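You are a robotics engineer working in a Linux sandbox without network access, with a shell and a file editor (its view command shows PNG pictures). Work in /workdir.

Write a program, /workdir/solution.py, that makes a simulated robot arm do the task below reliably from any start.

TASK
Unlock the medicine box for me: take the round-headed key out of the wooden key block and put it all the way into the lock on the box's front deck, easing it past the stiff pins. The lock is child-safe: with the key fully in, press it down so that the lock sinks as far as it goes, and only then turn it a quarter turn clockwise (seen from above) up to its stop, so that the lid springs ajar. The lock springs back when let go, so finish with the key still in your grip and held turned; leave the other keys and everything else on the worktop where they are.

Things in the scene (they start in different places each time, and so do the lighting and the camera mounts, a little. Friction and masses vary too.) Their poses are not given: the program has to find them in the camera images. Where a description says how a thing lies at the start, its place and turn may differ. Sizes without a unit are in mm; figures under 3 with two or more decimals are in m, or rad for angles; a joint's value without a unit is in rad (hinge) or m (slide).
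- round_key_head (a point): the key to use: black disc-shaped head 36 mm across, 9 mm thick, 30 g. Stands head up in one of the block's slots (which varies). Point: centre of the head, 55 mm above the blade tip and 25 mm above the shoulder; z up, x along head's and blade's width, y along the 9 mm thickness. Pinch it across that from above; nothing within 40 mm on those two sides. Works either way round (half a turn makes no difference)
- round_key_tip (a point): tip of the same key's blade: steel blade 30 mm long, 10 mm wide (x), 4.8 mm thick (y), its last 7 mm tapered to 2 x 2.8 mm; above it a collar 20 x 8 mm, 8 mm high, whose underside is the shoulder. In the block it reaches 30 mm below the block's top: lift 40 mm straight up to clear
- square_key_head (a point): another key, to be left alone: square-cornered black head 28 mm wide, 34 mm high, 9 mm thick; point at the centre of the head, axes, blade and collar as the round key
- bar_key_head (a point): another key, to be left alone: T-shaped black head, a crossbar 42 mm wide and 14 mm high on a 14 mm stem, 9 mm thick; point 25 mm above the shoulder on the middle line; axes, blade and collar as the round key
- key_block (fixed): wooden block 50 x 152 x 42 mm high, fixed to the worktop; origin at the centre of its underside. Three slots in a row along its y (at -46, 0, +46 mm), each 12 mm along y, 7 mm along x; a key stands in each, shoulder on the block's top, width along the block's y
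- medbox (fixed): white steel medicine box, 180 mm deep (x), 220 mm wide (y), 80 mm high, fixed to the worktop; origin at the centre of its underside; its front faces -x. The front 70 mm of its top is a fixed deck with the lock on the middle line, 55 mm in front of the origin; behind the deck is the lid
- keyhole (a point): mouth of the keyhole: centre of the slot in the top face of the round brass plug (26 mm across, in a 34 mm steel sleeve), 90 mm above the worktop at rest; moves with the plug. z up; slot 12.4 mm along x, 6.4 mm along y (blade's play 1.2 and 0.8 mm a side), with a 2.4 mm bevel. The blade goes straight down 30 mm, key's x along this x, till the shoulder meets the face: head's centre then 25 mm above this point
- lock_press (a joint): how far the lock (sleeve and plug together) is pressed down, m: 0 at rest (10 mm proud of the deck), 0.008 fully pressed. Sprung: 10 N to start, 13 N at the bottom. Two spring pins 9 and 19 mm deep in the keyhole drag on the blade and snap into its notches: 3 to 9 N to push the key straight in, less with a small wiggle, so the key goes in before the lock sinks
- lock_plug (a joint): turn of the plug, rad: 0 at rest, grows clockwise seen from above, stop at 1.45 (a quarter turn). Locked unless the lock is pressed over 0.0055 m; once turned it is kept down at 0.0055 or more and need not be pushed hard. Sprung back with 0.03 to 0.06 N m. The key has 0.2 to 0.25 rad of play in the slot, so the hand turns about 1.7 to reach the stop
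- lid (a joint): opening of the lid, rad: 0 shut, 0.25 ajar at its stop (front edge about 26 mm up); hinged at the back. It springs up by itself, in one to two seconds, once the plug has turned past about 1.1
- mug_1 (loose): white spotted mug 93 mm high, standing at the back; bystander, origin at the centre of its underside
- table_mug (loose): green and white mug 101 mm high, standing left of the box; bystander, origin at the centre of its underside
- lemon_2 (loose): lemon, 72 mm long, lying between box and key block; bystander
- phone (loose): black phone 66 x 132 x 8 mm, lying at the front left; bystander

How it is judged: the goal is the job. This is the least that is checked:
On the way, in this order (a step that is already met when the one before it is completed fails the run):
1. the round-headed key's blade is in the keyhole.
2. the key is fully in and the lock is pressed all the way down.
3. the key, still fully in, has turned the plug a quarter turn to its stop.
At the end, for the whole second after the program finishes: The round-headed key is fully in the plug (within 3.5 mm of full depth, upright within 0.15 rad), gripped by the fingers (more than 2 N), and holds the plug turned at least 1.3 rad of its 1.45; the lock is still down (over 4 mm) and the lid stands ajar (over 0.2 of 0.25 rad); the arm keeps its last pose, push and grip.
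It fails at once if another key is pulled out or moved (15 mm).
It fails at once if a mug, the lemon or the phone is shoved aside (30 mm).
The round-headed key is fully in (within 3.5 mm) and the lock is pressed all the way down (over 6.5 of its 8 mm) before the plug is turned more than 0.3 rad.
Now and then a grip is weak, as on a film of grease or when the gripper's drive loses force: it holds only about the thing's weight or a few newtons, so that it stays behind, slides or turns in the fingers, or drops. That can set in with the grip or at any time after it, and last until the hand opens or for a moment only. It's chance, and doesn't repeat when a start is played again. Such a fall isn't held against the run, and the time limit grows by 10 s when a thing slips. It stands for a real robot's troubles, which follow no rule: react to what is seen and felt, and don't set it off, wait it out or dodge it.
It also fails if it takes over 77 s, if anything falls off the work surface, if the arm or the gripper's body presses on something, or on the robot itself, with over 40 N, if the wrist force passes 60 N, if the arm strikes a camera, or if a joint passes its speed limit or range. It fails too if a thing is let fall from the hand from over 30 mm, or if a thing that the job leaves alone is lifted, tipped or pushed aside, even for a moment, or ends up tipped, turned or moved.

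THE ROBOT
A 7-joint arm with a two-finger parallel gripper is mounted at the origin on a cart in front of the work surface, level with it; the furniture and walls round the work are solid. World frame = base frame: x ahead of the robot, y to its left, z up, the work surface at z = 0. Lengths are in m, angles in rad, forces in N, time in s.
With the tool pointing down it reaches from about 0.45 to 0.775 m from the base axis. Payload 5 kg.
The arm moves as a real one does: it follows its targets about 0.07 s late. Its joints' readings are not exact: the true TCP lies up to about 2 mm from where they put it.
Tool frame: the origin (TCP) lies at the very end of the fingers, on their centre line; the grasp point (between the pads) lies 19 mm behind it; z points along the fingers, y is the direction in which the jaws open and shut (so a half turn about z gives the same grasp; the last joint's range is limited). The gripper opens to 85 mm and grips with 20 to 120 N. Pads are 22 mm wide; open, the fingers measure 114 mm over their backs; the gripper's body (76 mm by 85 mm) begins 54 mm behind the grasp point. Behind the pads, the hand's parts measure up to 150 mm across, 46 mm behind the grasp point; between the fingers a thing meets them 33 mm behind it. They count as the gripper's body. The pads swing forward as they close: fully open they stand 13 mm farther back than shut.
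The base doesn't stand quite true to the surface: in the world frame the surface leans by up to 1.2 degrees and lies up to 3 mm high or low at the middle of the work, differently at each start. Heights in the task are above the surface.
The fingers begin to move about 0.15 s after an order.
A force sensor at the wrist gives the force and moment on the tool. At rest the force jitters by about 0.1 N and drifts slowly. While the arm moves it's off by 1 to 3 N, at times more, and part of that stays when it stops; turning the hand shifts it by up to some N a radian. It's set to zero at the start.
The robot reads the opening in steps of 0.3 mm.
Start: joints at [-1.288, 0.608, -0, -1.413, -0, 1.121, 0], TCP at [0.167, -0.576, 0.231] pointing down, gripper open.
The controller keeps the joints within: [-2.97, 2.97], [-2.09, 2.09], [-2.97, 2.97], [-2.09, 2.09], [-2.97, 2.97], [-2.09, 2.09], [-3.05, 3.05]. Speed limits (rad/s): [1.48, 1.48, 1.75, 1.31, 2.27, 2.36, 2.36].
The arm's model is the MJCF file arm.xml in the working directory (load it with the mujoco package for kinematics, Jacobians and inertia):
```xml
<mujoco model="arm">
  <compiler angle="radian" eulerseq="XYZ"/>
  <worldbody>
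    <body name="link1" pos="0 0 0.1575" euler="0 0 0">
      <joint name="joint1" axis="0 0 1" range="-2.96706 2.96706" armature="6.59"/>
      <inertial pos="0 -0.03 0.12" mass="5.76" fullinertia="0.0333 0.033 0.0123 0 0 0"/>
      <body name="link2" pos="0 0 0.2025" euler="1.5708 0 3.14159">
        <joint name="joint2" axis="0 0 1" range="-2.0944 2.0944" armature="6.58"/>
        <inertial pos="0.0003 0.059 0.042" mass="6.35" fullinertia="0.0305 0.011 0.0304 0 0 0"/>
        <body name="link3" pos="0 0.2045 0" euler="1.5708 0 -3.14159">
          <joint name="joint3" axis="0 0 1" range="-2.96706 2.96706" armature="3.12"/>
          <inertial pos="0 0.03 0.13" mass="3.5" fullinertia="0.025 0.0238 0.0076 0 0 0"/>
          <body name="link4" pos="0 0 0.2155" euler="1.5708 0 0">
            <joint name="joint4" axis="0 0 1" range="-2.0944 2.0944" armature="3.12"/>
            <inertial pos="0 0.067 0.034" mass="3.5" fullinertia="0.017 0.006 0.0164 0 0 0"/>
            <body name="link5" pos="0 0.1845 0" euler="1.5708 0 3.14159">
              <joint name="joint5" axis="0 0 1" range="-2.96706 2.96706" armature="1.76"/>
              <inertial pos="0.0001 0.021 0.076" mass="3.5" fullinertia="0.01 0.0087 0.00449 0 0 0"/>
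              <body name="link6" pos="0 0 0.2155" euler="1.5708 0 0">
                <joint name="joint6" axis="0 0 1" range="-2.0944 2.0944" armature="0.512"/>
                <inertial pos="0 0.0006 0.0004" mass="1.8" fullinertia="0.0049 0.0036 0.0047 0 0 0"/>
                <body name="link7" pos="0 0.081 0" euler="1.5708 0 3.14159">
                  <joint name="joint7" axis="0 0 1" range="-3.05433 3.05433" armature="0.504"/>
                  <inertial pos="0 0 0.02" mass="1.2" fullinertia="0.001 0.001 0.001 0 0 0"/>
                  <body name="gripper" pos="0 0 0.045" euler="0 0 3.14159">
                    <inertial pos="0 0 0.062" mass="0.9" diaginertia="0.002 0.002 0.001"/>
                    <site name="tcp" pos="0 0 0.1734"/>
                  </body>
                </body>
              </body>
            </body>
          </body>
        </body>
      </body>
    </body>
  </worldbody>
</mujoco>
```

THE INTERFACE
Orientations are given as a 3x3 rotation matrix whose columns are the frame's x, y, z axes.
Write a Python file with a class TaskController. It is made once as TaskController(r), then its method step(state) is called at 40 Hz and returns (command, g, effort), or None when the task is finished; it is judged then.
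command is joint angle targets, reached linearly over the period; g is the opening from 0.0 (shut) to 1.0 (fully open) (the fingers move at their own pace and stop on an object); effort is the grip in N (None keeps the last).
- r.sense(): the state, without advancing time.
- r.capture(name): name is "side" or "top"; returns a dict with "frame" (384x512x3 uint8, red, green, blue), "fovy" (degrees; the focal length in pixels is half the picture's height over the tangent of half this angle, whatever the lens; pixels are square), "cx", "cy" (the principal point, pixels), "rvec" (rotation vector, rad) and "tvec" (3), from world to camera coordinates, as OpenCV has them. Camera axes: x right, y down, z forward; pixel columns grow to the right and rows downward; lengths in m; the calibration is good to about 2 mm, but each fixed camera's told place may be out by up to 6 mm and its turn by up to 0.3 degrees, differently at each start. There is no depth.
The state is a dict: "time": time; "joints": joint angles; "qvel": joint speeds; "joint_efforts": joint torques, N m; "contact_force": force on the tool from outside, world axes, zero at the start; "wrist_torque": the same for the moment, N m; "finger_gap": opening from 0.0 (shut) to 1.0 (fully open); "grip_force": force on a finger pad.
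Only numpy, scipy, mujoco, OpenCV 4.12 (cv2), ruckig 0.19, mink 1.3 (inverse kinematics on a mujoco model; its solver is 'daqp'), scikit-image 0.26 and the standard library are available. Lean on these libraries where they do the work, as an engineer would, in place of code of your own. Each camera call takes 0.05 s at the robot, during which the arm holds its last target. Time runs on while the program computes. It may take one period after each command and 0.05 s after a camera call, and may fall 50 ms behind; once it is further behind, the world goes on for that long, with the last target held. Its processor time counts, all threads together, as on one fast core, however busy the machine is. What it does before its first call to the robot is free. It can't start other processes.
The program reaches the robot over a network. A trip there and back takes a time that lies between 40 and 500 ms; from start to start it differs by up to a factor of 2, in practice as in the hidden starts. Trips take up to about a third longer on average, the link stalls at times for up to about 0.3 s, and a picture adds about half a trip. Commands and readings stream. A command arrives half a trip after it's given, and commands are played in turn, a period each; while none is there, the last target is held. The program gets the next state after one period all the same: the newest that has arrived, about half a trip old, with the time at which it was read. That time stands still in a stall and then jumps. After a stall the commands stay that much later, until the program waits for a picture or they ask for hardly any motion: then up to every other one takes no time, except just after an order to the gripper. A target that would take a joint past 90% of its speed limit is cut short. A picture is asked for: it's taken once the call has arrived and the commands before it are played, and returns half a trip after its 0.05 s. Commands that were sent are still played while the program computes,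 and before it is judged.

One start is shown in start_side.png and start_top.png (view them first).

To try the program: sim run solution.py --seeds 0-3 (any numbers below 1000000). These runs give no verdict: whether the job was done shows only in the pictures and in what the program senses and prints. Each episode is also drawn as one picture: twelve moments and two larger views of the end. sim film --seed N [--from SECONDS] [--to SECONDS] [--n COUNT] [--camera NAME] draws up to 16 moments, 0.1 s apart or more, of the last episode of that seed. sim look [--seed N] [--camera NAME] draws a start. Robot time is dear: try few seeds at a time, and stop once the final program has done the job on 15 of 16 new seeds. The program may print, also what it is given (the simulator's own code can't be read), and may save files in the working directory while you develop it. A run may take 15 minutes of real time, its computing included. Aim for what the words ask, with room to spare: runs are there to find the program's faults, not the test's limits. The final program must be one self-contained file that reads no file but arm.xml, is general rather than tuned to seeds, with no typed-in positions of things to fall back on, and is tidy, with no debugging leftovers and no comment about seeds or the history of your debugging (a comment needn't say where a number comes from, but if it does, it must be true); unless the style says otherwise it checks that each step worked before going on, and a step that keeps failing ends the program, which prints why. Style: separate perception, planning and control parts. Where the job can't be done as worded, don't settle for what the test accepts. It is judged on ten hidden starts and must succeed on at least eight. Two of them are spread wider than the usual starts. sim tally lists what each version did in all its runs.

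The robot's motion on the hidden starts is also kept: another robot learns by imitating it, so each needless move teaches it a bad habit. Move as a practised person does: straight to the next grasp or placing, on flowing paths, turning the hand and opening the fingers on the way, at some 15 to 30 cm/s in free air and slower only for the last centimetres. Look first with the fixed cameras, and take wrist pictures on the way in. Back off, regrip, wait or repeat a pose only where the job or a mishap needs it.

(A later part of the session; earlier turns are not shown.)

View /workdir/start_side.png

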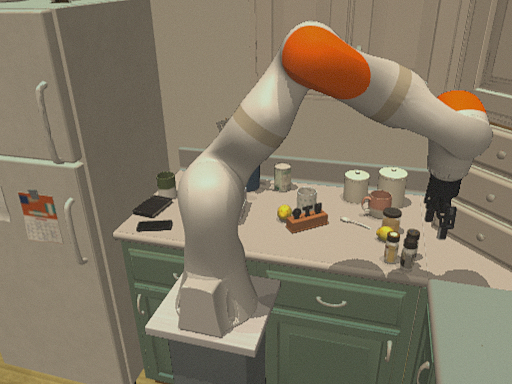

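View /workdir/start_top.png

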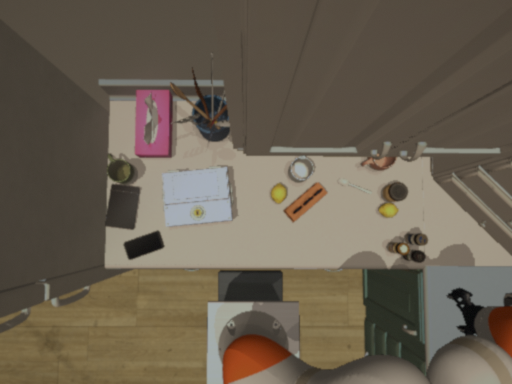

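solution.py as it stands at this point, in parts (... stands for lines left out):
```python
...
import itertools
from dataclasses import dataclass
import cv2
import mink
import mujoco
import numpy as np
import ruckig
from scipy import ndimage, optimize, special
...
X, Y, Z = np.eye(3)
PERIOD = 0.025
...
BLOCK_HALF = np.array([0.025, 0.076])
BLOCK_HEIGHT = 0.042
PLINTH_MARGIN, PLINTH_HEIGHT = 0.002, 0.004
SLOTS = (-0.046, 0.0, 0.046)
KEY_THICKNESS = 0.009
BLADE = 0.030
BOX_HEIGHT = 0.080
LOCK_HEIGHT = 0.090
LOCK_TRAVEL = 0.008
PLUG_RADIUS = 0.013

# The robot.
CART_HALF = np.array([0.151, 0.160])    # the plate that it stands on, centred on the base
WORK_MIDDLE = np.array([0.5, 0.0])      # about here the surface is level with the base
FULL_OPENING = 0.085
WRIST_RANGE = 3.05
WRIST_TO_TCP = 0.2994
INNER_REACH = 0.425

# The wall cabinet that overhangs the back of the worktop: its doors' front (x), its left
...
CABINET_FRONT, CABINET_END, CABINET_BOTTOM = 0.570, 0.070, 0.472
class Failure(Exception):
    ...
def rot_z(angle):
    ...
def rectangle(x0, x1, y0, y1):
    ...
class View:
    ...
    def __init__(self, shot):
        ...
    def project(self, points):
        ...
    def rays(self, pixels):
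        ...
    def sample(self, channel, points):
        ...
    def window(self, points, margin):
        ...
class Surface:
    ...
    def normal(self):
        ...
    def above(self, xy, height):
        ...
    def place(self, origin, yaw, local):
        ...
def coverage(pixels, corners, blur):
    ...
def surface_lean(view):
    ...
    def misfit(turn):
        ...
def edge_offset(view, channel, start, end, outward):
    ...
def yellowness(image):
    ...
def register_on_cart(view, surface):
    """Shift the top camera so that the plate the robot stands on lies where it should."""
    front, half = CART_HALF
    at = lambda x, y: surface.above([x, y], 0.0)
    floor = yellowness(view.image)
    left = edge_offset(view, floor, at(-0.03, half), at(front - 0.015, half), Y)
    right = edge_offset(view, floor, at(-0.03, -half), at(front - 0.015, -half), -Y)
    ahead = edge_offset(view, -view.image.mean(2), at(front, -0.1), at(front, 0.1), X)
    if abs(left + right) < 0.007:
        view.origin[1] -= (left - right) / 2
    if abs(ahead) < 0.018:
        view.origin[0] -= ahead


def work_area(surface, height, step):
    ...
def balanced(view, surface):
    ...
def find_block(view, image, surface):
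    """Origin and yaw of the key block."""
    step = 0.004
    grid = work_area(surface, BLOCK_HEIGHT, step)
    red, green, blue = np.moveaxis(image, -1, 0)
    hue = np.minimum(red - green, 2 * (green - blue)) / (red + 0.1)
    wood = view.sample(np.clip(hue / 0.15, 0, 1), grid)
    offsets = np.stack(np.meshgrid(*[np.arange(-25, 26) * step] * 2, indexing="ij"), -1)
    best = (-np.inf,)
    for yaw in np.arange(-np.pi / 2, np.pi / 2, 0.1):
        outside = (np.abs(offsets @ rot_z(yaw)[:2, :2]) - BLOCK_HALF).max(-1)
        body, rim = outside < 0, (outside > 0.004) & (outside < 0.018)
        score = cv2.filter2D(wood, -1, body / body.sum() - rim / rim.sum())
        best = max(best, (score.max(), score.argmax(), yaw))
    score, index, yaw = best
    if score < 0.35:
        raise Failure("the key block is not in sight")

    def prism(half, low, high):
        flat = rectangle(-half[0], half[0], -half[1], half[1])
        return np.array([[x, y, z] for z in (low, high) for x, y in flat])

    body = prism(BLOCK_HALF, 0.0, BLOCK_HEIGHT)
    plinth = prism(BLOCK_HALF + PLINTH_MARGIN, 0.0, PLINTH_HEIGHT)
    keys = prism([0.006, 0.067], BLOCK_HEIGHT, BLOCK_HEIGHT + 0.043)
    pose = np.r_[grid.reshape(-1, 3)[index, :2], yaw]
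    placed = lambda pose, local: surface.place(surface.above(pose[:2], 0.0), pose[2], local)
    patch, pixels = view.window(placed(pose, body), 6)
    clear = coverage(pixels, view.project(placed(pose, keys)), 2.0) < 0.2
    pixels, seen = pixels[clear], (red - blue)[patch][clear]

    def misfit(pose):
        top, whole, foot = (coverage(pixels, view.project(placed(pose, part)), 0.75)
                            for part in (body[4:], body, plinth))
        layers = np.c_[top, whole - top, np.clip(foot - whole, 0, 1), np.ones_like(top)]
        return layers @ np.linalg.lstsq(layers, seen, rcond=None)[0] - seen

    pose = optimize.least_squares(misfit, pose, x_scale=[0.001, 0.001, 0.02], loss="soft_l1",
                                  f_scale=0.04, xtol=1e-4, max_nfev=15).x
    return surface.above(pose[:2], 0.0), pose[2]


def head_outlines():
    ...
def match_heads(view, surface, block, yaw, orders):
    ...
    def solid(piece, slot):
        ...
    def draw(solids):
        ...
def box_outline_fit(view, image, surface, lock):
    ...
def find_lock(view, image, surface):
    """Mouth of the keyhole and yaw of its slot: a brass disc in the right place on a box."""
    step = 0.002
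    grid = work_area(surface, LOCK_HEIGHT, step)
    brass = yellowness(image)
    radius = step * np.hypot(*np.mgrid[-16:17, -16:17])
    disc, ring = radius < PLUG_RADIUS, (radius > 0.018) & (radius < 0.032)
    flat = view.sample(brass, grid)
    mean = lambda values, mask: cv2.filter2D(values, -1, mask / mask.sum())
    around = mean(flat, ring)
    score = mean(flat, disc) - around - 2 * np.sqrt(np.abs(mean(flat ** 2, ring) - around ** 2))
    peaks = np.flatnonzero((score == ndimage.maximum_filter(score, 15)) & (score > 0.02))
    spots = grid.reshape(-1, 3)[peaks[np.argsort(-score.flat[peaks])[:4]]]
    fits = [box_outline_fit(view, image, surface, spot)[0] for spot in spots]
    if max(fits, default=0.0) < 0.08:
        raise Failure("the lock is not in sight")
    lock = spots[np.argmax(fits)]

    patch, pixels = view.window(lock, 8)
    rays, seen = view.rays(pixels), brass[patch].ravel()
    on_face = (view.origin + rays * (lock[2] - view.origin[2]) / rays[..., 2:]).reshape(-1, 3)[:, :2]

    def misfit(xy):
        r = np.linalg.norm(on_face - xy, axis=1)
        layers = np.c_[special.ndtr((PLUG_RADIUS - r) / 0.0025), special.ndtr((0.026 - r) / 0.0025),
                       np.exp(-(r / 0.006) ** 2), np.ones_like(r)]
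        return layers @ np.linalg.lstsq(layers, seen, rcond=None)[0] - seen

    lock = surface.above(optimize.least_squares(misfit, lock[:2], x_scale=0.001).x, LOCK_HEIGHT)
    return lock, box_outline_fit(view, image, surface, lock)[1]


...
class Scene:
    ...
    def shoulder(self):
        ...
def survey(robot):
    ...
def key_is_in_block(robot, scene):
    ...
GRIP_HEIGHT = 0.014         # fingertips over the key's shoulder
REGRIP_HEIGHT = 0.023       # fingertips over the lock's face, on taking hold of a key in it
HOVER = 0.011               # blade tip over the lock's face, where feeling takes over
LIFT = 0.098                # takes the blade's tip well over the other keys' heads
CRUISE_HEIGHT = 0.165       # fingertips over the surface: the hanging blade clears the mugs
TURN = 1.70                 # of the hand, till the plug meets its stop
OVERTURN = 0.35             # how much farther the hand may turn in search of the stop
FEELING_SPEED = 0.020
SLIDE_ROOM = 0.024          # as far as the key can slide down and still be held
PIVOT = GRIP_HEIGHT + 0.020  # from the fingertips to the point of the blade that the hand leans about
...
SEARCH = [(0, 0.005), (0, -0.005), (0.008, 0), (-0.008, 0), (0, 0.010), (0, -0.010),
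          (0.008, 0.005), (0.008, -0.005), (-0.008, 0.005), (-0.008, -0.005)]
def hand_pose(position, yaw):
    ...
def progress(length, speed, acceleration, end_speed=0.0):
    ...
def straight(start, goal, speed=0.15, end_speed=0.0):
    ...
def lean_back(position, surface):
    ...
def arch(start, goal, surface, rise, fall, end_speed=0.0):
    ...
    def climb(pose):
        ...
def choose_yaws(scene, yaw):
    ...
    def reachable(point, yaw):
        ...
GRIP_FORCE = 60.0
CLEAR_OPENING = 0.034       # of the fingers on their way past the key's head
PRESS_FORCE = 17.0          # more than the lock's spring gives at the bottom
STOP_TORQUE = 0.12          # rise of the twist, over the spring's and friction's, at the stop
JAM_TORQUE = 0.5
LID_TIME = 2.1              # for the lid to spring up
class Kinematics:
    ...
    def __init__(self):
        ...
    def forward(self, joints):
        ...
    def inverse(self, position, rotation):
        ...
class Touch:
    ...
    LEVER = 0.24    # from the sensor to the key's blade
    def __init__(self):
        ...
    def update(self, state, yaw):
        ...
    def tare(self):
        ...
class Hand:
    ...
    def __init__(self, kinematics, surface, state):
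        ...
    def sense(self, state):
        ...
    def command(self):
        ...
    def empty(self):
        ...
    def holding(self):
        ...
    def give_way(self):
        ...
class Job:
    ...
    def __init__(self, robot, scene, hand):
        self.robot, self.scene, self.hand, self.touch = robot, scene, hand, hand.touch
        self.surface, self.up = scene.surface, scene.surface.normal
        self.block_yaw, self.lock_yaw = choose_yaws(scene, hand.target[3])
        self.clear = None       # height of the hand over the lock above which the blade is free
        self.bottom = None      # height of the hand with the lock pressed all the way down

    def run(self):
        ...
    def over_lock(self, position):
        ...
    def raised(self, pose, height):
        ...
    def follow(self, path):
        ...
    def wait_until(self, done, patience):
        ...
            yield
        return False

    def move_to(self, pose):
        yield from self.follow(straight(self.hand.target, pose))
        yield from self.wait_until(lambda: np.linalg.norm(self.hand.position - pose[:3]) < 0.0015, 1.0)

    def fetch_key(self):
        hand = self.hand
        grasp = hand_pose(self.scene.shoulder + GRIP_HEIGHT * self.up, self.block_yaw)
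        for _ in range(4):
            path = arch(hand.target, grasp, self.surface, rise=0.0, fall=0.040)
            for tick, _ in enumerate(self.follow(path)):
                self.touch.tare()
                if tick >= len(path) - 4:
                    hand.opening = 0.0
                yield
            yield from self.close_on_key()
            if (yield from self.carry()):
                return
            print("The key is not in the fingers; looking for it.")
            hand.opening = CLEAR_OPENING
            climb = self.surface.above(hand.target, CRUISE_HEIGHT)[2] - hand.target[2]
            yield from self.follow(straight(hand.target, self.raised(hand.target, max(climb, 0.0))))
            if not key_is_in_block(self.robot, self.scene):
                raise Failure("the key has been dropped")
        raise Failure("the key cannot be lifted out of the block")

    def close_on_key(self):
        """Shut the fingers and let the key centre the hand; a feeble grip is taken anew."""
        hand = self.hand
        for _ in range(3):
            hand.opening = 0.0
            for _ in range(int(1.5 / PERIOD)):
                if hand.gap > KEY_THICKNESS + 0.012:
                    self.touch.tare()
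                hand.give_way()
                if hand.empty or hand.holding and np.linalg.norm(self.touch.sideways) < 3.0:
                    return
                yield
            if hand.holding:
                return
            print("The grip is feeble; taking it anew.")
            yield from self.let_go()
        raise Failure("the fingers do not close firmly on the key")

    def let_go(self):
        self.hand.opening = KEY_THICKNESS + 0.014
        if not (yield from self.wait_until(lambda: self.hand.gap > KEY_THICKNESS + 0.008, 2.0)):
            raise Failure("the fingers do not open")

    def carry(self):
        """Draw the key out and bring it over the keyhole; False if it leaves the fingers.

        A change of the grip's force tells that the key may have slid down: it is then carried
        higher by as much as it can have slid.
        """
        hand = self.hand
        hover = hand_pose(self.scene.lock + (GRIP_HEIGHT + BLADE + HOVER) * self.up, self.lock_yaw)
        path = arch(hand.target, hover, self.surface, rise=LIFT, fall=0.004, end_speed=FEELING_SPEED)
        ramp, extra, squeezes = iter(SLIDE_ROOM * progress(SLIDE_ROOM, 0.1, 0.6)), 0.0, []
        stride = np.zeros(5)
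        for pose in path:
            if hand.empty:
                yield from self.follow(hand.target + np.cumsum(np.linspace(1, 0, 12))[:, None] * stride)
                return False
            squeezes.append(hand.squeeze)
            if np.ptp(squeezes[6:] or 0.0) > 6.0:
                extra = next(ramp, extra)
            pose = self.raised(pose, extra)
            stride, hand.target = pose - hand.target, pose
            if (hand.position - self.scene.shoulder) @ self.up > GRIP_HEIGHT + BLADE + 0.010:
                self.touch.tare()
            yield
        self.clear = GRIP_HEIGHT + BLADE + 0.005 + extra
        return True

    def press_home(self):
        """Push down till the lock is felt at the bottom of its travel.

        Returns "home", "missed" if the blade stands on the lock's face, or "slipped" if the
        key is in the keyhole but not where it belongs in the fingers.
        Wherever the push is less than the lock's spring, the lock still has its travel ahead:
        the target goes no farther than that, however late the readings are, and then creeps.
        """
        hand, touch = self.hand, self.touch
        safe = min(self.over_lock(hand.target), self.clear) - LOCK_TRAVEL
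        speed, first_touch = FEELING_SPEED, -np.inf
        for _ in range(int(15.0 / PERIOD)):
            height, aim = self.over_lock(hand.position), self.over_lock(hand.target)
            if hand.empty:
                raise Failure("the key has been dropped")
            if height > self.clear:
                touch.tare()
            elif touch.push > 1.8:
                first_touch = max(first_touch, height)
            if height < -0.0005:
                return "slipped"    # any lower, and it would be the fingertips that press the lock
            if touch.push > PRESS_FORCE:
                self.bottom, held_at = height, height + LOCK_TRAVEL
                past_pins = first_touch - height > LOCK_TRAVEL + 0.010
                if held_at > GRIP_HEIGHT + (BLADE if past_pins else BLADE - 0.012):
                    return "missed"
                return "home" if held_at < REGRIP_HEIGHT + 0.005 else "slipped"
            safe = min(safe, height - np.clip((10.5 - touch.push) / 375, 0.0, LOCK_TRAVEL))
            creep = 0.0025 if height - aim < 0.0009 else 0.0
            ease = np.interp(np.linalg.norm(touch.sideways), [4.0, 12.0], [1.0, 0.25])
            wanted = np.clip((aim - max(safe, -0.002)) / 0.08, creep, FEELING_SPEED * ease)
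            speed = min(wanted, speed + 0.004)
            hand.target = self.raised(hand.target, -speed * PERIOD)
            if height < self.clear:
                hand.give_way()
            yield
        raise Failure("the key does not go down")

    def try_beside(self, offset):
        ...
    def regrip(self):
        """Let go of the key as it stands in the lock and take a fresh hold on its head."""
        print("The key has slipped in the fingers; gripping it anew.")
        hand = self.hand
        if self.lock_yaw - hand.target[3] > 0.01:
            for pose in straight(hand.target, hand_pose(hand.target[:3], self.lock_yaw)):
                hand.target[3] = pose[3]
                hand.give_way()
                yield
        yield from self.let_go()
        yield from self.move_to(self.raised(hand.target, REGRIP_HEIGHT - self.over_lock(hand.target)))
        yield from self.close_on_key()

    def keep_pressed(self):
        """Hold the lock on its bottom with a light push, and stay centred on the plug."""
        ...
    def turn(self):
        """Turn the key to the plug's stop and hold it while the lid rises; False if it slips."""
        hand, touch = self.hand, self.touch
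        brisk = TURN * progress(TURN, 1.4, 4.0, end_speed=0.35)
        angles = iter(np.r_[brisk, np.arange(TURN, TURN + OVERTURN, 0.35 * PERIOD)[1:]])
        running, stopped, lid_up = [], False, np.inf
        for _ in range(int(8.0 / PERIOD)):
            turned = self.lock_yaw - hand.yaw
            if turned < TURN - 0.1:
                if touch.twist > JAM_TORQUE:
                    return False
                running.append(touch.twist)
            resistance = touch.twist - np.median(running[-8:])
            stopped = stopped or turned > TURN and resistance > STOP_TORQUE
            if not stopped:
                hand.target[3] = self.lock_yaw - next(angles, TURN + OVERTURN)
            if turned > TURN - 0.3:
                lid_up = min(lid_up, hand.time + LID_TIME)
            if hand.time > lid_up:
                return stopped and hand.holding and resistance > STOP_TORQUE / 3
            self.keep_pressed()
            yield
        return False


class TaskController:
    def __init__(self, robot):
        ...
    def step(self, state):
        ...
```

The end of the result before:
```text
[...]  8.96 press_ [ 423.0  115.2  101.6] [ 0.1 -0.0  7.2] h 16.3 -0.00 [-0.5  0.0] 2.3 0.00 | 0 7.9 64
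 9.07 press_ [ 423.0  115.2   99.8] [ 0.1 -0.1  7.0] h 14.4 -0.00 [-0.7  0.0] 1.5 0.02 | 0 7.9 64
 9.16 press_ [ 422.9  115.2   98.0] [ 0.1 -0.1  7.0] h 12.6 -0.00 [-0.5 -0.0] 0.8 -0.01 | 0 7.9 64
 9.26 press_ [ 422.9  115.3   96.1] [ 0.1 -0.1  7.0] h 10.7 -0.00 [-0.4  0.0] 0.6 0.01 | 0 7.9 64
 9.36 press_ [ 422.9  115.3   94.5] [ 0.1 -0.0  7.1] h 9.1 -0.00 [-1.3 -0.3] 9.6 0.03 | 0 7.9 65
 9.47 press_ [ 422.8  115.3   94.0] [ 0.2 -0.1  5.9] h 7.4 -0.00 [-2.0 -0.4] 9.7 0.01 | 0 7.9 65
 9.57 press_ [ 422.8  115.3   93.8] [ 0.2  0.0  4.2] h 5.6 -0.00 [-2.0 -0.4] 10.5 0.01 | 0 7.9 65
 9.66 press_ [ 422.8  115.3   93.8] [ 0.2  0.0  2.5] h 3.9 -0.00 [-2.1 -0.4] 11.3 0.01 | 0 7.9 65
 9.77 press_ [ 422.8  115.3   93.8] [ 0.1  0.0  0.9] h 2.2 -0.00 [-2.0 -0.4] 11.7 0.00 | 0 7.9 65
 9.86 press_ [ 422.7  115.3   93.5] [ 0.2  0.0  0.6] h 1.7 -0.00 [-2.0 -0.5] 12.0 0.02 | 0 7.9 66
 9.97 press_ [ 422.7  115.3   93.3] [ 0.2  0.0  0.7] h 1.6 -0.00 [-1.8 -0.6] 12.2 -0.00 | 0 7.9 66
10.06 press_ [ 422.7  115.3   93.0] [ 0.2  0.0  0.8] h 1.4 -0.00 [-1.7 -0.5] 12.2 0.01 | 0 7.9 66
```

```bash
cd /workdir; cat > dev/bias.py <<'E'
import sys;sys.path.insert(0,'.')
from solution import *
import glob,pickle
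np.set_printoptions(linewidth=220,precision=1,suppress=True,sign=' ',floatmode='fixed')
class R:
    def __init__(s,sh): s.d=dict(sh[:2])
    def capture(s,n): return s.d[n]
A=[]
for f in sorted(glob.glob('data/r_*.pkl')):
    log,sh,I=pickle.load(open(f,'rb'));sc=survey(R(sh));n=sc.surface.normal
    T=[l for l in log if l['tag']=='turn']
    if not T: continue
    e=np.array([((l['p']-sc.lock)-n*((l['p']-sc.lock)@n))[:2]+0.0001*l['side'] for l in T])@[1,1j];ph=np.exp(1j*np.array([l['yaw']-I['hy']+sc.lock_yaw for l in T]))
    m=np.array([.4<I['hy']-l['yaw']<1.7 for l in T])
    c,o=np.linalg.lstsq(np.c_[ph*0+1,ph][m],e[m],rcond=None)[0]
    g=[l for l in log if l['tag']=='carry'][0];P=[l for l in log if l['tag']=='press_home'][-1]
    gd=g['x'][:3]-sc.shoulder;gh=gd@n;gd=(gd-gh*n)@rot_z(sc.block_yaw)
    pi=(P['p']-sc.lock);hh=pi@n;pi=(pi-hh*n)@rot_z(sc.lock_yaw)
    a=np.array([c.real,c.imag,o.real,o.imag,gd[0],pi[0],pi[1],hh+.008-gh])*1e3;A.append(a);print(f[7:-4].ljust(7),a,sc.lock[:2]*1e3,-n[:2]*1e3)
print('cx cy ox oy grasp inx iny dz');print(np.mean(A,0),np.std(A,0))
E
python dev/bias.py
```

```text
139740  [ 0.9 -0.1 -1.1  1.1  1.4  0.1  0.4 -4.2] [ 443.0   94.8] [  8.4  15.4]
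247696  [ 0.5  1.3  0.5  1.0  1.9  1.0  2.7 -5.0] [ 421.7  112.7] [-17.2   9.6]
274014  [ 2.2  0.8 -0.4  0.7  1.9  1.8  0.7 -0.5] [ 446.0  122.1] [ 7.8 -6.3]
327304  [-1.0 -0.2 -0.1  1.2  0.0 -0.7  0.1  0.5] [ 434.5   50.8] [-1.0 -9.9]
345523  [ 0.0  1.3 -0.4  0.7  1.3  0.1  1.1  1.0] [ 438.9  155.9] [-8.7 -5.2]
353231  [ 0.4  1.2 -0.7  0.5  1.5  0.2  0.5  0.3] [ 498.2  147.9] [-17.4  -2.6]
367716  [ 0.8  0.3  0.2  0.9  0.6  1.3  0.4  4.1] [ 407.2  120.6] [ 18.3   0.2]
380654  [-0.4  2.4 -0.8  0.4  1.7 -1.1  2.1 -1.1] [ 434.8  114.8] [-0.0 18.8]
388334  [-0.1  2.3  1.9  0.2  1.5  1.2  3.0 -1.3] [ 456.0   91.9] [-14.3  -0.8]
419047  [-1.4  2.1  2.5  0.1  0.4  0.7  1.7 -1.7] [ 432.4  116.5] [-7.8 13.9]
420582  [-0.4  1.8  0.2  0.4  1.7 -0.2  1.6 -1.7] [ 470.1  252.3] [-18.4  -4.2]
466762  [-1.5  1.7  1.8  1.1  0.0  0.2  1.9 -1.8] [ 447.0  190.4] [  7.4  18.2]
491105  [ 0.9  1.2  2.4  0.7  0.1  3.3  2.0 -0.4] [ 462.9  183.7] [-17.4   5.5]
84623   [-1.0 -1.5 -0.2  1.1 -0.0 -0.8  0.0 -0.1] [ 414.6  110.2] [-11.1   2.9]
cx cy ox oy grasp inx iny dz
[-0.0  1.0  0.4  0.7  1.0  0.5  1.3 -0.8] [ 1.0  1.1  1.2  0.3  0.7  1.1  0.9  2.1]
```

```bash
cd /workdir; python - <<'E'
exec(open('dev/ed.py').read())
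rep("""CART_HALF = np.array([0.151, 0.160])    # the plate that it stands on, centred on the base
""","""CART_FRONT, CART_LEFT, CART_RIGHT = 0.1515, 0.161, -0.159   # edges of the plate it stands on
""")
rep("WORK_MIDDLE = np.array([0.5, 0.0])      # about","WORK_MIDDLE = np.array([0.5, 0.0])      # about")
between("    front, half = CART_HALF","    if abs(left + right)",'''    def at(x, y):
        return surface.above([x, y], 0.0)

    floor = yellowness(view.image)
    left = edge_offset(view, floor, at(-0.03, CART_LEFT), at(0.135, CART_LEFT), Y)
    right = edge_offset(view, floor, at(-0.03, CART_RIGHT), at(0.135, CART_RIGHT), -Y)
    ahead = edge_offset(view, -view.image.mean(2), at(CART_FRONT, -0.1), at(CART_FRONT, 0.1), X)
''')
rep("""    placed = lambda pose, local: surface.place(surface.above(pose[:2], 0.0), pose[2], local)
""","")
rep("""    body = prism(BLOCK_HALF, 0.0""","""    def placed(pose, local):
        return surface.place(surface.above(pose, 0.0), pose[2], local)

    body = prism(BLOCK_HALF, 0.0""")
rep("""    flat = view.sample(brass, grid)
    mean = lambda values, mask: cv2.filter2D(values, -1, mask / mask.sum())
""","""    flat = view.sample(brass, grid)

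    def mean(values, mask):
        return cv2.filter2D(values, -1, mask / mask.sum())

""")
between("    def fetch_key(self):","    def let_go",'''    def fetch_key(self):
        """Take the key out of the block and bring it over the keyhole."""
        hand = self.hand
        grasp = hand_pose(self.scene.shoulder + GRIP_HEIGHT * self.up, self.block_yaw)
        yield from self.reach(grasp)
        for _ in range(5):
            yield from self.close_on_key()
            if (yield from self.carry()):
                return
            if hand.empty:
                yield from self.look_for_key()
                yield from self.reach(grasp)
            else:
                print("The grip has given way; taking it anew.")
                yield from self.let_go()
                yield from self.move_to(np.r_[hand.target[:2], grasp[2:]])
        raise Failure("the key cannot be lifted out of the block")

    def reach(self, grasp):
        """Go to the key. The fingers are slow to start, so they get their order a little early."""
        path = arch(self.hand.target, grasp, self.surface, rise=0.0, fall=0.040)
        for tick, _ in enumerate(self.follow(path)):
            self.touch.tare()
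            if tick >= len(path) - 4:
                self.hand.opening = 0.0
            yield

    def look_for_key(self):
        print("The key is not in the fingers; looking for it.")
        hand = self.hand
        hand.opening = CLEAR_OPENING
        climb = self.surface.above(hand.target, CRUISE_HEIGHT)[2] - hand.target[2]
        yield from self.follow(straight(hand.target, self.raised(hand.target, max(climb, 0.0))))
        if not key_is_in_block(self.robot, self.scene):
            raise Failure("the key has been dropped and lies where it cannot be pinched from above")

    def close_on_key(self):
        """Shut the fingers and let the key centre the hand; a feeble grip is taken anew."""
        hand = self.hand
        for _ in range(3):
            hand.opening, feeble = 0.0, 0.0
            for _ in range(int(2.0 / PERIOD)):
                if hand.gap > KEY_THICKNESS + 0.012:
                    self.touch.tare()
                elif hand.gap < KEY_THICKNESS + 0.002 and not hand.holding:
                    feeble += PERIOD
                hand.give_way()
                if hand.empty or hand.holding and np.linalg.norm(self.touch.sideways) < 3.0:
                    return
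                if feeble > 0.4:
                    break
                yield
            if hand.holding:
                return
            print("The grip is feeble; taking it anew.")
            yield from self.let_go()
        raise Failure("the fingers do not close firmly on the key")

''')
between("    def carry(self):","    def press_home",'''    def carry(self):
        """Draw the key out and bring it over the keyhole.

        Returns False if the grip gives way before the key has risen, or if the key leaves the
        fingers. Any other change of the grip's force tells that the key may have slid down,
        and it is carried higher by as much as it can have slid.
        """
        hand = self.hand
        hover = hand_pose(self.scene.lock + (GRIP_HEIGHT + BLADE + HOVER) * self.up, self.lock_yaw)
        path = arch(hand.target, hover, self.surface, rise=LIFT, fall=0.004, end_speed=FEELING_SPEED)
        ramp = iter(SLIDE_ROOM * progress(SLIDE_ROOM, 0.1, 0.6))
        extra, stride, squeezes = 0.0, np.zeros(5), []
        for pose in path:
            if hand.empty:
                yield from self.follow(hand.target + np.cumsum(np.linspace(1, 0, 12))[:, None] * stride)
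                return False
            if pose[2] - path[0, 2] < 0.008 and not hand.holding:
                return False
            squeezes.append(hand.squeeze)
            if np.ptp(squeezes[6:] or 0.0) > 6.0:
                extra = next(ramp, extra)
            pose = self.raised(pose, extra)
            stride, hand.target = pose - hand.target, pose
            if (hand.position - self.scene.shoulder) @ self.up > GRIP_HEIGHT + BLADE + 0.010:
                self.touch.tare()
            yield
        self.clear = GRIP_HEIGHT + BLADE + 0.005 + extra
        return True

''')
rep("""            if hand.empty:
                raise Failure("the key has been dropped")
            if height > self.clear:""","""            if height > self.clear:""")
rep("""            if height < -0.0005:
                return "slipped"    # any lower, and it would be the fingertips that press the lock
""","""            if hand.empty or height < -0.0005:      # any lower, and the fingertips press the lock
                return "slipped"
""")
rep("""        yield from self.close_on_key()

    def keep_pressed""","""        yield from self.close_on_key()
        if hand.empty:
            raise Failure("the key has been dropped and does not stand in the lock")

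    def keep_pressed""")
rep("""            if turned < TURN - 0.1:
                if touch.twist > JAM_TORQUE:
                    return False
                running.append(touch.twist)
""","""            risen = turned < 0.6 and touch.push < PRESS_FORCE / 3
            jammed = turned < TURN - 0.3 and touch.twist > JAM_TORQUE
            if risen or jammed or not hand.holding:
                return False
            if turned < TURN - 0.1:
                running.append(touch.twist)
""")
rep("return stopped and hand.holding and resistance","return stopped and resistance")
save()
E
cat > dev/inject.py <<'E'

_W = TaskController
class TaskController(_W):
    def __init__(s, r):
        super().__init__(r); s.k = int(abs(s.R.shots[0][1]['tvec'][0]) * 1e7); s.mode = MODES[s.k]; s.state = 0; print('MODE', s.mode)
        if s.mode[0] == 'off': s.job.scene.lock = s.job.scene.lock + np.array([*s.mode[1], 0])
    def tamper(s, out, st):
        h = s.hand; m = s.mode; t = s.tag()
        if m[0] == 'off': return out
        cond = {'lift': t == 'carry' and (h.target[:3] - s.job.scene.shoulder)[2] > GRIP_HEIGHT + m[1], 'press': t == 'press_home' and s.job.over_lock(h.target) < m[1], 'turn': t == 'turn' and s.job.lock_yaw - h.target[3] > m[1]}[m[0]]
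        if s.state == 0 and cond: s.state = 1; s.n = 0
        if s.state == 1:
            s.n += 1
            if out[1] > 0 or s.n > m[3]: s.state = 2
            else: return out[0], m[2] / FULL_OPENING, out[2]
        return out
E
mk(){ (cat solution.py dev/wrap.py; echo "MODES=$1"; cat dev/inject.py) > dev/inj.py; }
mk "{419047:('off',(0.,.008)),466762:('press',.036,.0090,999),367716:('turn',.8,.0090,999),388334:('lift',0.,.011,30)}"; sim run dev/inj.py --seeds 0,2,3,4 | grep -v drawn
```

```text
seed 0: ran (19.83 s, 0.15 s of it while the program computed)
  peaks (forces smoothed over 0.04 s; joint_speed as a share of its limit): {'wrist_N': 27.48, 'joint_speed': 0.59}
  printed:
    MODE ('off', (0.0, 0.008))
    The blade has missed the keyhole; trying beside it.
    The blade has missed the keyhole; trying beside it.
    The key is in the lock, pressed down and held turned against the stop.
    419047 reach@0.6[2,0,0.02] close_on_key@3.0[1,1,0.02] carry@3.4[5,2,0.03] press_home@6.2[16,2,0.03] try_beside@8.1[24,3,0.03] move_to@8.6[9,1,0.01] press_home@9.0[17,2,0.02] try_beside@10.6[24,3,0.03] move_to@11.1[9,2,0.02] press_home@11.6[16,7,0.03] turn@14.4[29,10,0.33]
    block [ 0.455 -0.302  0.038] 0.05 lock [0.433 0.126 0.092] -0.25 grasp [ 0.  0. 14.] in [ 1.5 -5.4  4.5] end [ 0.1 -8.6  4.6] turn 1.82 tw 0.31 push 16.7 side [-1.5 -1.2] gap 7.9 sq 62
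seed 2: ran (17.13 s, 0.15 s of it while the program computed)
  peaks (forces smoothed over 0.04 s; joint_speed as a share of its limit): {'wrist_N': 23.75, 'joint_speed': 0.59}
  printed:
    MODE ('press', 0.036, 0.009, 999)
    The key has slipped in the fingers; gripping it anew.
    The key is in the lock, pressed down and held turned against the stop.
    466762 reach@0.5[1,0,0.02] close_on_key@3.2[7,1,0.01] carry@3.5[8,1,0.02] press_home@6.2[3,4,0.03] let_go@9.2[9,3,0.02] move_to@9.5[1,0,0.02] close_on_key@10.2[1,0,0.01] press_home@10.6[16,2,0.04] turn@11.9[25,8,0.30]
    WEAK squeeze 1 from 7.3917 ticks 71
    block [ 0.482 -0.206  0.038] -0.26 lock [0.447 0.191 0.093] -0.21 grasp [ 0.  0. 14.] in [-0.1  0.8  8.5] end [-1.3 -1.1  8.6] turn 1.79 tw 0.28 push 15.1 side [-1.8  0.6] gap 7.7 sq 63
seed 3: stopped at 13.57 s: the force at the wrist passed 60 N (13.57 s, 0.15 s of it while the program computed)
  peaks (forces smoothed over 0.04 s; joint_speed as a share of its limit): {'wrist_N': 64.43, 'joint_speed': 0.62}
  printed:
    MODE ('turn', 0.8, 0.009, 999)
    The key has slipped in the fingers; gripping it anew.
    The key has slipped in the fingers; gripping it anew.
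seed 4: ran (18.29 s, 0.19 s of it while the program computed)
  peaks (forces smoothed over 0.04 s; joint_speed as a share of its limit): {'wrist_N': 23.93, 'joint_speed': 0.59}
  printed:
    MODE ('lift', 0.0, 0.011, 30)
    The key is not in the fingers; looking for it.
    The key is in the lock, pressed down and held turned against the stop.
    388334 reach@0.5[1,0,0.02] close_on_key@2.9[1,11,0.01] carry@3.4[3,2,0.02] look_for_key@5.0[0,0,0.01] reach@5.0[1,1,0.02] close_on_key@7.0[1,11,0.02] carry@7.4[2,3,0.03] press_home@10.0[16,5,0.02] turn@13.1[25,8,0.24]
    WEAK squeeze 0 from 3.6917 ticks 52
    block [ 0.436 -0.285  0.043] -0.16 lock [0.457 0.093 0.091] -0.21 grasp [ 1.2  0.  14. ] in [-0.1  1.2  4.7] end [-0.8  0.6  4.7] turn 1.80 tw 0.24 push 15.8 side [-1.6  1. ] gap 7.9 sq 64
4 run
```

```bash
cd /workdir; python - <<'E'
s=open('dev/wrap.py').read()
s=s.replace("            return out\n        k =","""            l = s.log[-1]
            if not hasattr(s, 'f'): s.f = open(f"data/t_{int(abs(s.R.shots[0][1]['tvec'][0]) * 1e7)}.txt", 'w', buffering=1)
            s.f.write(f"{l['time']:5.2f} {t[:6]:6s} {l['x'][0]*1e3:.1f} {l['x'][1]*1e3:.1f} aim {s.job.over_lock(l['x'])*1e3:.1f} h {l['h']*1e3:.1f} turn {s.job.lock_yaw-l['x'][3]:.2f} {s.job.lock_yaw-l['yaw']:.2f} side {l['side'][0]:.1f} {l['side'][1]:.1f} push {l['push']:.1f} tw {l['twist']:.2f} | {l['g']*85:.0f} {l['finger_gap']*85:.1f} {l['grip_force']:.0f}\\n")
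            return out
        k =""")
open('dev/wrap.py','w').write(s)
E
mk(){ (cat solution.py dev/wrap.py; echo "MODES=$1"; cat dev/inject.py) > dev/inj.py; }
mk "{367716:('turn',.8,.0090,999)}"; sim run dev/inj.py --seeds 3 | grep -v drawn; awk '$1>9.5 && NR%2==0' data/t_367716.txt
```

```text
seed 3: stopped at 13.65 s: the force at the wrist passed 60 N (13.65 s, 0.17 s of it while the program computed)
  peaks (forces smoothed over 0.04 s; joint_speed as a share of its limit): {'wrist_N': 64.38, 'joint_speed': 0.62}
  printed:
    MODE ('turn', 0.8, 0.009, 999)
    The key has slipped in the fingers; gripping it anew.
1 run
 9.54 turn   406.9 121.5 aim 6.7 h 7.1 turn 0.01 0.00 side -3.1 -0.8 push 25.4 tw -0.01 | 0 7.7 64
 9.59 turn   406.9 121.5 aim 6.8 h 7.0 turn 0.02 0.00 side -3.7 -1.0 push 28.9 tw -0.01 | 0 7.7 65
 9.63 turn   406.8 121.5 aim 6.8 h 7.0 turn 0.05 0.00 side -3.8 -1.0 push 29.1 tw -0.01 | 0 7.7 65
 9.69 turn   406.8 121.5 aim 6.8 h 7.0 turn 0.08 0.00 side -3.5 -0.9 push 26.3 tw 0.04 | 0 7.7 64
 9.74 turn   406.8 121.5 aim 6.8 h 7.1 turn 0.13 0.01 side -3.1 -1.4 push 24.6 tw 0.02 | 0 7.7 64
 9.79 turn   406.8 121.5 aim 6.9 h 7.1 turn 0.18 0.02 side -2.2 -0.4 push 22.6 tw 0.05 | 0 7.7 64
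 9.84 turn   406.8 121.5 aim 6.9 h 7.2 turn 0.25 0.04 side -2.4 0.5 push 21.9 tw 0.05 | 0 7.7 64
 9.89 turn   406.8 121.5 aim 6.9 h 7.2 turn 0.32 0.07 side -2.4 0.5 push 21.4 tw 0.02 | 0 7.7 64
 9.94 turn   406.8 121.5 aim 6.9 h 7.2 turn 0.38 0.11 side -2.2 0.6 push 21.1 tw 0.05 | 0 7.7 63
 9.98 turn   406.8 121.5 aim 6.9 h 7.2 turn 0.45 0.16 side -2.1 0.3 push 19.7 tw 0.03 | 0 7.7 63
10.04 turn   406.8 121.5 aim 6.9 h 7.2 turn 0.52 0.23 side -1.9 -0.6 push 19.9 tw 0.06 | 0 7.7 63
10.09 turn   406.8 121.5 aim 6.9 h 7.2 turn 0.59 0.29 side -2.1 0.8 push 19.5 tw 0.07 | 0 7.7 63
10.13 turn   406.8 121.5 aim 6.9 h 7.2 turn 0.66 0.35 side -2.3 1.8 push 19.6 tw 0.07 | 0 7.7 63
10.18 turn   406.7 121.6 aim 6.9 h 7.2 turn 0.73 0.42 side -2.4 2.8 push 18.6 tw 0.08 | 0 7.7 63
10.24 turn   406.6 121.7 aim 6.9 h 7.2 turn 0.80 0.50 side -2.5 3.3 push 18.7 tw 0.11 | 9 7.7 63
10.28 turn   406.5 121.8 aim 7.0 h 7.2 turn 0.87 0.56 side -2.6 3.6 push 18.8 tw 0.13 | 9 7.7 63
10.34 turn   406.5 121.9 aim 7.0 h 7.3 turn 0.94 0.64 side -2.1 3.6 push 17.7 tw 0.14 | 9 7.7 63
10.39 turn   406.5 122.1 aim 7.0 h 7.3 turn 1.01 0.71 side 1.3 2.6 push 16.6 tw 0.13 | 9 7.7 63
10.43 turn   406.7 122.2 aim 7.0 h 7.3 turn 1.08 0.77 side 1.2 1.5 push 15.5 tw 0.12 | 9 7.7 63
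10.49 turn   406.9 122.4 aim 7.0 h 7.3 turn 1.15 0.85 side 1.9 1.1 push 16.1 tw 0.11 | 9 7.7 63
10.54 regrip 407.3 122.4 aim 7.0 h 7.3 turn 1.18 0.92 side 5.5 2.4 push 12.5 tw 0.11 | 9 8.5 21
10.59 regrip 407.6 122.5 aim 6.9 h 7.3 turn 1.18 0.99 side 4.4 1.3 push 14.5 tw 0.12 | 9 9.1 8
10.64 regrip 407.8 122.6 aim 6.9 h 7.3 turn 1.17 1.05 side 4.5 0.7 push 12.1 tw 0.11 | 9 9.1 7
10.69 regrip 407.9 122.6 aim 6.9 h 7.3 turn 1.15 1.12 side 4.0 0.5 push 12.1 tw 0.08 | 9 9.1 7
10.74 regrip 408.1 122.6 aim 6.9 h 7.3 turn 1.11 1.17 side 3.1 0.1 push 10.8 tw 0.08 | 9 9.1 6
10.78 regrip 408.1 122.6 aim 6.9 h 7.2 turn 1.06 1.18 side 1.9 1.1 push 8.9 tw 0.05 | 9 9.1 5
10.84 regrip 408.2 122.7 aim 6.9 h 7.2 turn 1.00 1.17 side 1.9 0.4 push 7.1 tw 0.06 | 9 9.1 4
10.89 regrip 408.3 122.7 aim 6.9 h 7.1 turn 0.92 1.15 side 1.2 0.5 push 3.5 tw 0.03 | 9 9.1 2
10.93 regrip 408.3 122.7 aim 6.9 h 7.1 turn 0.85 1.13 side 0.8 0.5 push 3.1 tw -0.00 | 9 9.1 1
10.99 regrip 408.3 122.7 aim 6.9 h 7.0 turn 0.78 1.08 side 0.2 0.1 push 0.9 tw -0.01 | 9 9.1 0
11.04 regrip 408.3 122.7 aim 6.9 h 7.0 turn 0.70 1.02 side -0.5 -0.1 push 1.3 tw -0.01 | 9 9.1 1
11.08 regrip 408.2 122.7 aim 6.9 h 6.9 turn 0.63 0.96 side -1.5 -0.2 push 1.7 tw -0.01 | 9 9.1 2
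11.08 regrip 408.2 122.7 aim 6.9 h 6.9 turn 0.55 0.96 side -1.5 -0.2 push 1.7 tw -0.01 | 9 9.1 2
11.18 regrip 408.1 122.7 aim 6.9 h 6.9 turn 0.48 0.81 side -2.4 -0.3 push 2.7 tw 0.00 | 9 9.1 3
11.23 regrip 408.0 122.7 aim 6.9 h 6.9 turn 0.41 0.76 side -2.5 -0.3 push 3.4 tw 0.04 | 9 9.1 3
11.28 regrip 407.9 122.7 aim 6.9 h 6.9 turn 0.33 0.73 side -2.6 -0.3 push 2.6 tw -0.03 | 9 9.1 3
11.34 regrip 407.8 122.7 aim 6.9 h 6.9 turn 0.26 0.66 side -2.7 -0.4 push 3.0 tw -0.01 | 9 9.1 3
11.39 regrip 407.8 122.6 aim 6.9 h 6.9 turn 0.19 0.59 side -2.7 -0.5 push 2.6 tw -0.01 | 9 9.1 3
11.44 regrip 407.7 122.6 aim 6.9 h 6.9 turn 0.12 0.52 side -2.3 -0.6 push 2.9 tw -0.01 | 9 9.1 3
11.48 regrip 407.7 122.6 aim 6.9 h 6.9 turn 0.07 0.46 side -1.9 -0.6 push 2.2 tw -0.01 | 9 9.1 2
11.53 regrip 407.7 122.6 aim 6.9 h 6.9 turn 0.04 0.38 side -1.3 -0.4 push 1.8 tw -0.01 | 9 9.1 1
11.59 regrip 407.7 122.6 aim 6.9 h 6.9 turn 0.01 0.30 side -0.9 -0.4 push 1.3 tw -0.02 | 9 9.1 1
11.64 regrip 407.7 122.6 aim 6.9 h 6.9 turn 0.00 0.23 side -0.8 -0.5 push 1.3 tw -0.00 | 9 9.1 1
11.69 regrip 407.7 122.6 aim 6.9 h 6.9 turn 0.00 0.16 side -0.6 -0.7 push 1.4 tw -0.02 | 9 9.1 1
11.74 let_go 407.7 122.6 aim 6.9 h 7.0 turn 0.00 0.10 side -0.5 -0.8 push 0.9 tw -0.00 | 23 9.1 1
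11.79 let_go 407.7 122.6 aim 6.9 h 6.9 turn 0.00 0.06 side -0.5 -0.9 push 1.4 tw -0.02 | 23 9.1 1
11.84 let_go 407.7 122.6 aim 6.9 h 6.9 turn 0.00 0.03 side -0.5 -1.1 push 1.4 tw -0.00 | 23 9.1 2
11.89 let_go 407.7 122.6 aim 6.9 h 7.0 turn 0.00 0.01 side -0.5 -1.2 push 2.0 tw -0.02 | 23 9.1 2
11.94 let_go 407.7 122.6 aim 6.9 h 6.9 turn 0.00 0.00 side -0.6 -1.3 push 2.0 tw -0.02 | 23 9.1 2
11.99 let_go 407.7 122.6 aim 6.9 h 6.9 turn 0.00 0.00 side -0.6 -1.2 push 2.0 tw -0.01 | 23 9.1 2
12.04 let_go 407.7 122.6 aim 6.9 h 7.0 turn 0.00 0.00 side -0.5 -1.3 push 2.0 tw 0.01 | 23 9.1 2
12.09 let_go 407.7 122.6 aim 6.9 h 6.9 turn 0.00 0.00 side 0.1 -0.0 push 0.2 tw -0.00 | 23 12.5 0
12.14 move_t 407.7 122.6 aim 7.0 h 6.9 turn 0.00 0.00 side 0.0 0.0 push 0.2 tw -0.00 | 23 19.9 0
12.19 move_t 407.7 122.6 aim 7.2 h 7.0 turn 0.00 0.00 side 0.0 0.1 push 0.2 tw -0.00 | 23 23.0 0
12.24 move_t 407.7 122.6 aim 8.3 h 7.0 turn 0.00 -0.00 side 0.0 0.1 push 0.2 tw 0.01 | 23 23.0 0
12.29 move_t 407.6 122.6 aim 10.4 h 7.0 turn 0.00 -0.00 side 0.0 0.0 push 0.1 tw 0.01 | 23 23.0 0
12.34 move_t 407.6 122.6 aim 13.4 h 6.9 turn 0.00 -0.00 side -0.0 0.0 push 0.0 tw 0.01 | 23 23.0 0
12.39 move_t 407.5 122.6 aim 16.6 h 7.0 turn 0.00 -0.00 side -0.1 0.0 push -0.1 tw 0.01 | 23 23.0 0
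12.44 move_t 407.5 122.6 aim 19.5 h 7.3 turn 0.00 -0.00 side -0.0 -0.0 push -0.6 tw 0.00 | 23 23.0 0
12.48 move_t 407.4 122.6 aim 21.7 h 8.2 turn 0.00 -0.00 side 0.0 -0.0 push -0.8 tw -0.00 | 23 23.0 0
12.53 move_t 407.4 122.6 aim 22.7 h 10.1 turn 0.00 0.00 side 0.0 0.0 push -0.4 tw 0.00 | 23 23.0 0
12.59 move_t 407.4 122.6 aim 23.0 h 13.3 turn 0.00 0.00 side 0.0 0.0 push -0.5 tw -0.00 | 23 23.0 0
12.64 move_t 407.4 122.6 aim 23.0 h 16.4 turn 0.00 0.00 side 0.1 -0.0 push 0.3 tw 0.01 | 23 23.0 0
12.69 move_t 407.4 122.6 aim 23.0 h 19.3 turn 0.00 -0.00 side 0.0 -0.0 push 0.8 tw 0.00 | 23 23.0 0
12.74 move_t 407.4 122.6 aim 23.0 h 21.4 turn 0.00 -0.00 side 0.0 0.0 push 0.9 tw -0.00 | 23 23.0 0
12.78 close_ 407.4 122.6 aim 23.0 h 22.5 turn 0.00 0.00 side 0.0 0.0 push 0.7 tw -0.01 | 0 23.0 0
12.83 close_ 407.4 122.6 aim 23.0 h 22.9 turn 0.00 -0.00 side 0.0 0.0 push 0.3 tw 0.00 | 0 23.0 0
12.88 close_ 407.4 122.6 aim 23.0 h 23.0 turn 0.00 -0.00 side -0.0 -0.1 push -0.0 tw -0.02 | 0 23.0 0
12.93 close_ 407.4 122.6 aim 23.0 h 23.0 turn 0.00 -0.00 side -0.0 0.1 push -0.1 tw 0.00 | 0 23.0 0
12.99 close_ 407.4 122.6 aim 23.0 h 23.0 turn 0.00 -0.00 side -0.0 0.1 push -0.0 tw 0.01 | 0 23.0 0
13.03 close_ 407.4 122.6 aim 23.0 h 23.0 turn 0.00 0.00 side 0.1 0.0 push -0.0 tw 0.00 | 0 23.0 0
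13.09 close_ 407.4 122.6 aim 23.0 h 23.0 turn 0.00 -0.00 side -0.0 -0.0 push -0.1 tw 0.00 | 0 15.9 0
13.13 close_ 407.4 122.6 aim 23.0 h 23.0 turn 0.00 -0.00 side 0.1 -0.0 push -0.0 tw -0.01 | 0 9.6 1
13.19 press_ 407.4 122.6 aim 22.0 h 23.1 turn 0.00 0.00 side -0.2 -0.9 push 3.3 tw -0.01 | 0 7.1 61
13.24 press_ 407.5 122.6 aim 21.0 h 23.0 turn 0.00 0.00 side -0.2 -0.8 push 3.2 tw -0.01 | 0 7.1 61
13.29 press_ 407.5 122.6 aim 20.0 h 23.0 turn 0.00 -0.00 side -0.2 -0.7 push 3.2 tw -0.01 | 0 7.1 61
13.34 press_ 407.5 122.6 aim 19.0 h 23.1 turn 0.00 0.00 side -0.3 -0.9 push 3.2 tw -0.01 | 0 7.1 61
13.39 press_ 407.5 122.6 aim 18.0 h 22.9 turn 0.00 0.00 side -0.4 -1.5 push 11.3 tw 0.01 | 0 7.1 62
13.44 press_ 407.5 122.6 aim 17.0 h 22.2 turn 0.00 0.00 side -0.8 -1.5 push 11.5 tw 0.01 | 0 7.1 62
13.49 press_ 407.5 122.6 aim 16.0 h 21.2 turn 0.00 0.00 side -0.8 -1.6 push 11.7 tw 0.00 | 0 7.1 62
13.54 press_ 407.5 122.6 aim 15.5 h 20.2 turn 0.00 0.00 side -0.8 -1.5 push 11.8 tw 0.02 | 0 7.1 62
```

```bash
cd /workdir; python - <<'E'
exec(open('dev/ed.py').read())
rep("""LOCK_TRAVEL = 0.008
""","""LOCK_TRAVEL = 0.008
TURNED_TRAVEL = 0.0025      # what is left of it while the plug is turned
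""")
rep("""        self.clear = None       # height of the hand over the lock above which the blade is free
        self.bottom = None      # height of the hand with the lock pressed all the way down
""","""        self.grip_height = GRIP_HEIGHT
        self.travel = LOCK_TRAVEL   # the least that the lock gives before it bottoms
        self.clear = None           # height of the hand over the lock above which the blade is free
        self.bottom = None          # height of the hand with the lock pressed all the way down
""")
rep("self.clear) - LOCK_TRAVEL","self.clear) - self.travel")
rep("/ 375, 0.0, LOCK_TRAVEL))","/ 375, 0.0, self.travel))")
rep("held_at < REGRIP_HEIGHT + 0.005","held_at < self.grip_height + 0.007")
rep("""        if self.lock_yaw - hand.target[3] > 0.01:
""","""        if self.lock_yaw - hand.target[3] > 0.01:
            self.travel = TURNED_TRAVEL     # friction may keep the plug from springing all the way back
""")
rep("""        yield from self.close_on_key()
        if hand.empty:""","""        self.grip_height = REGRIP_HEIGHT
        yield from self.close_on_key()
        if hand.empty:""")
save()
E
mk(){ (cat solution.py dev/wrap.py; echo "MODES=$1"; cat dev/inject.py) > dev/inj.py; }
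mk "{367716:('turn',.8,.0090,999),419047:('turn',.02,.0092,999),466762:('lift',.075,.0096,3),388334:('press',.05,.0090,999),380654:('off',(.009,-.003))}"; sim run dev/inj.py --seeds 0,2,3,4,5 | grep -v drawn
```

```text
seed 0: ran (20.02 s, 0.16 s of it while the program computed)
  peaks (forces smoothed over 0.04 s; joint_speed as a share of its limit): {'wrist_N': 27.67, 'joint_speed': 0.59}
  printed:
    MODE ('turn', 0.02, 0.0092, 999)
    The key has slipped in the fingers; gripping it anew.
    The key is in the lock, pressed down and held turned against the stop.
    419047 reach@0.6[1,0,0.02] close_on_key@3.0[1,1,0.02] carry@3.5[5,2,0.03] press_home@6.2[16,6,0.04] turn@9.4[28,4,0.09] regrip@9.9[2,2,0.11] let_go@10.6[1,0,0.02] move_to@10.9[1,0,0.02] close_on_key@11.6[1,0,0.01] press_home@12.0[16,2,0.04] turn@14.5[28,10,0.33]
    WEAK squeeze 32 from 9.9 ticks 1
    block [ 0.455 -0.302  0.038] 0.05 lock [0.433 0.118 0.092] -0.25 grasp [ 0.  0. 14.] in [-0.5  1.3 13.8] end [-1.7 -0.8 13.8] turn 1.82 tw 0.31 push 16.9 side [-2.  -0.9] gap 7.7 sq 63
seed 2: ran (17.12 s, 0.14 s of it while the program computed)
  peaks (forces smoothed over 0.04 s; joint_speed as a share of its limit): {'wrist_N': 23.81, 'joint_speed': 0.59}
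  printed:
    MODE ('lift', 0.075, 0.0096, 3)
    The key has slipped in the fingers; gripping it anew.
    The key is in the lock, pressed down and held turned against the stop.
    466762 reach@0.4[1,0,0.02] close_on_key@3.2[7,1,0.02] carry@3.5[6,1,0.02] press_home@6.2[16,3,0.04] let_go@9.6[23,3,0.03] move_to@10.0[1,0,0.01] close_on_key@10.3[0,2,0.01] press_home@10.7[17,2,0.03] turn@11.9[25,7,0.33]
    WEAK squeeze 0 from 4.4083 ticks 4
    block [ 0.482 -0.206  0.038] -0.26 lock [0.447 0.191 0.093] -0.21 grasp [ 0.  0. 14.] in [-1.8  0.8 13.5] end [-1.1  0.6 13.6] turn 1.80 tw 0.31 push 14.8 side [-1.3  0.5] gap 7.4 sq 65
seed 3: ran (19.33 s, 0.12 s of it while the program computed)
  peaks (forces smoothed over 0.04 s; joint_speed as a share of its limit): {'wrist_N': 29.2, 'joint_speed': 0.62}
  printed:
    MODE ('turn', 0.8, 0.009, 999)
    The key has slipped in the fingers; gripping it anew.
    The key is in the lock, pressed down and held turned against the stop.
    367716 reach@0.5[2,0,0.02] close_on_key@3.2[2,10,0.01] carry@3.8[1,3,0.02] press_home@6.2[17,2,0.02] turn@9.3[30,5,0.14] regrip@10.5[13,6,0.10] let_go@11.7[2,1,0.02] move_to@12.1[1,0,0.02] close_on_key@12.7[1,0,0.01] press_home@13.1[16,2,0.02] turn@13.9[28,5,0.30]
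    WEAK squeeze 37 from 10.4417 ticks 2
    block [ 0.466 -0.202  0.041] -0.28 lock [0.408 0.122 0.088] 0.05 grasp [ 1.1  0.  14. ] in [ 0.5  0.9 20.2] end [ 1.5 -0.2 20.1] turn 1.82 tw 0.29 push 16.7 side [-0.2 -0.7] gap 7.1 sq 63
seed 4: ran (16.86 s, 0.17 s of it while the program computed)
  peaks (forces smoothed over 0.04 s; joint_speed as a share of its limit): {'wrist_N': 24.69, 'joint_speed': 0.59}
  printed:
    MODE ('press', 0.05, 0.009, 999)
    The key has slipped in the fingers; gripping it anew.
    The key is in the lock, pressed down and held turned against the stop.
    388334 reach@0.5[1,0,0.02] close_on_key@2.9[1,11,0.01] carry@3.4[3,2,0.03] press_home@6.0[11,5,0.02] let_go@9.3[11,2,0.02] move_to@9.6[11,1,0.01] close_on_key@10.3[1,0,0.01] press_home@10.7[17,2,0.02] turn@11.7[25,6,0.31]
    WEAK squeeze 0 from 6.7167 ticks 102
    block [ 0.436 -0.285  0.043] -0.16 lock [0.457 0.093 0.091] -0.21 grasp [ 1.2  0.  14. ] in [-0.   1.6 14.7] end [-0.3  0.5 14.7] turn 1.79 tw 0.29 push 15.9 side [-2.3 -0.5] gap 7.7 sq 63
seed 5: stopped at 14.95 s: the force at the wrist passed 60 N (14.95 s, 0.2 s of it while the program computed)
  peaks (forces smoothed over 0.04 s; joint_speed as a share of its limit): {'wrist_N': 60.75, 'joint_speed': 0.46}
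  printed:
    MODE ('off', (0.009, -0.003))
    The blade has missed the keyhole; trying beside it.
    The blade has missed the keyhole; trying beside it.
    The blade has missed the keyhole; trying beside it.
    The blade has missed the keyhole; trying beside it.
5 run
```

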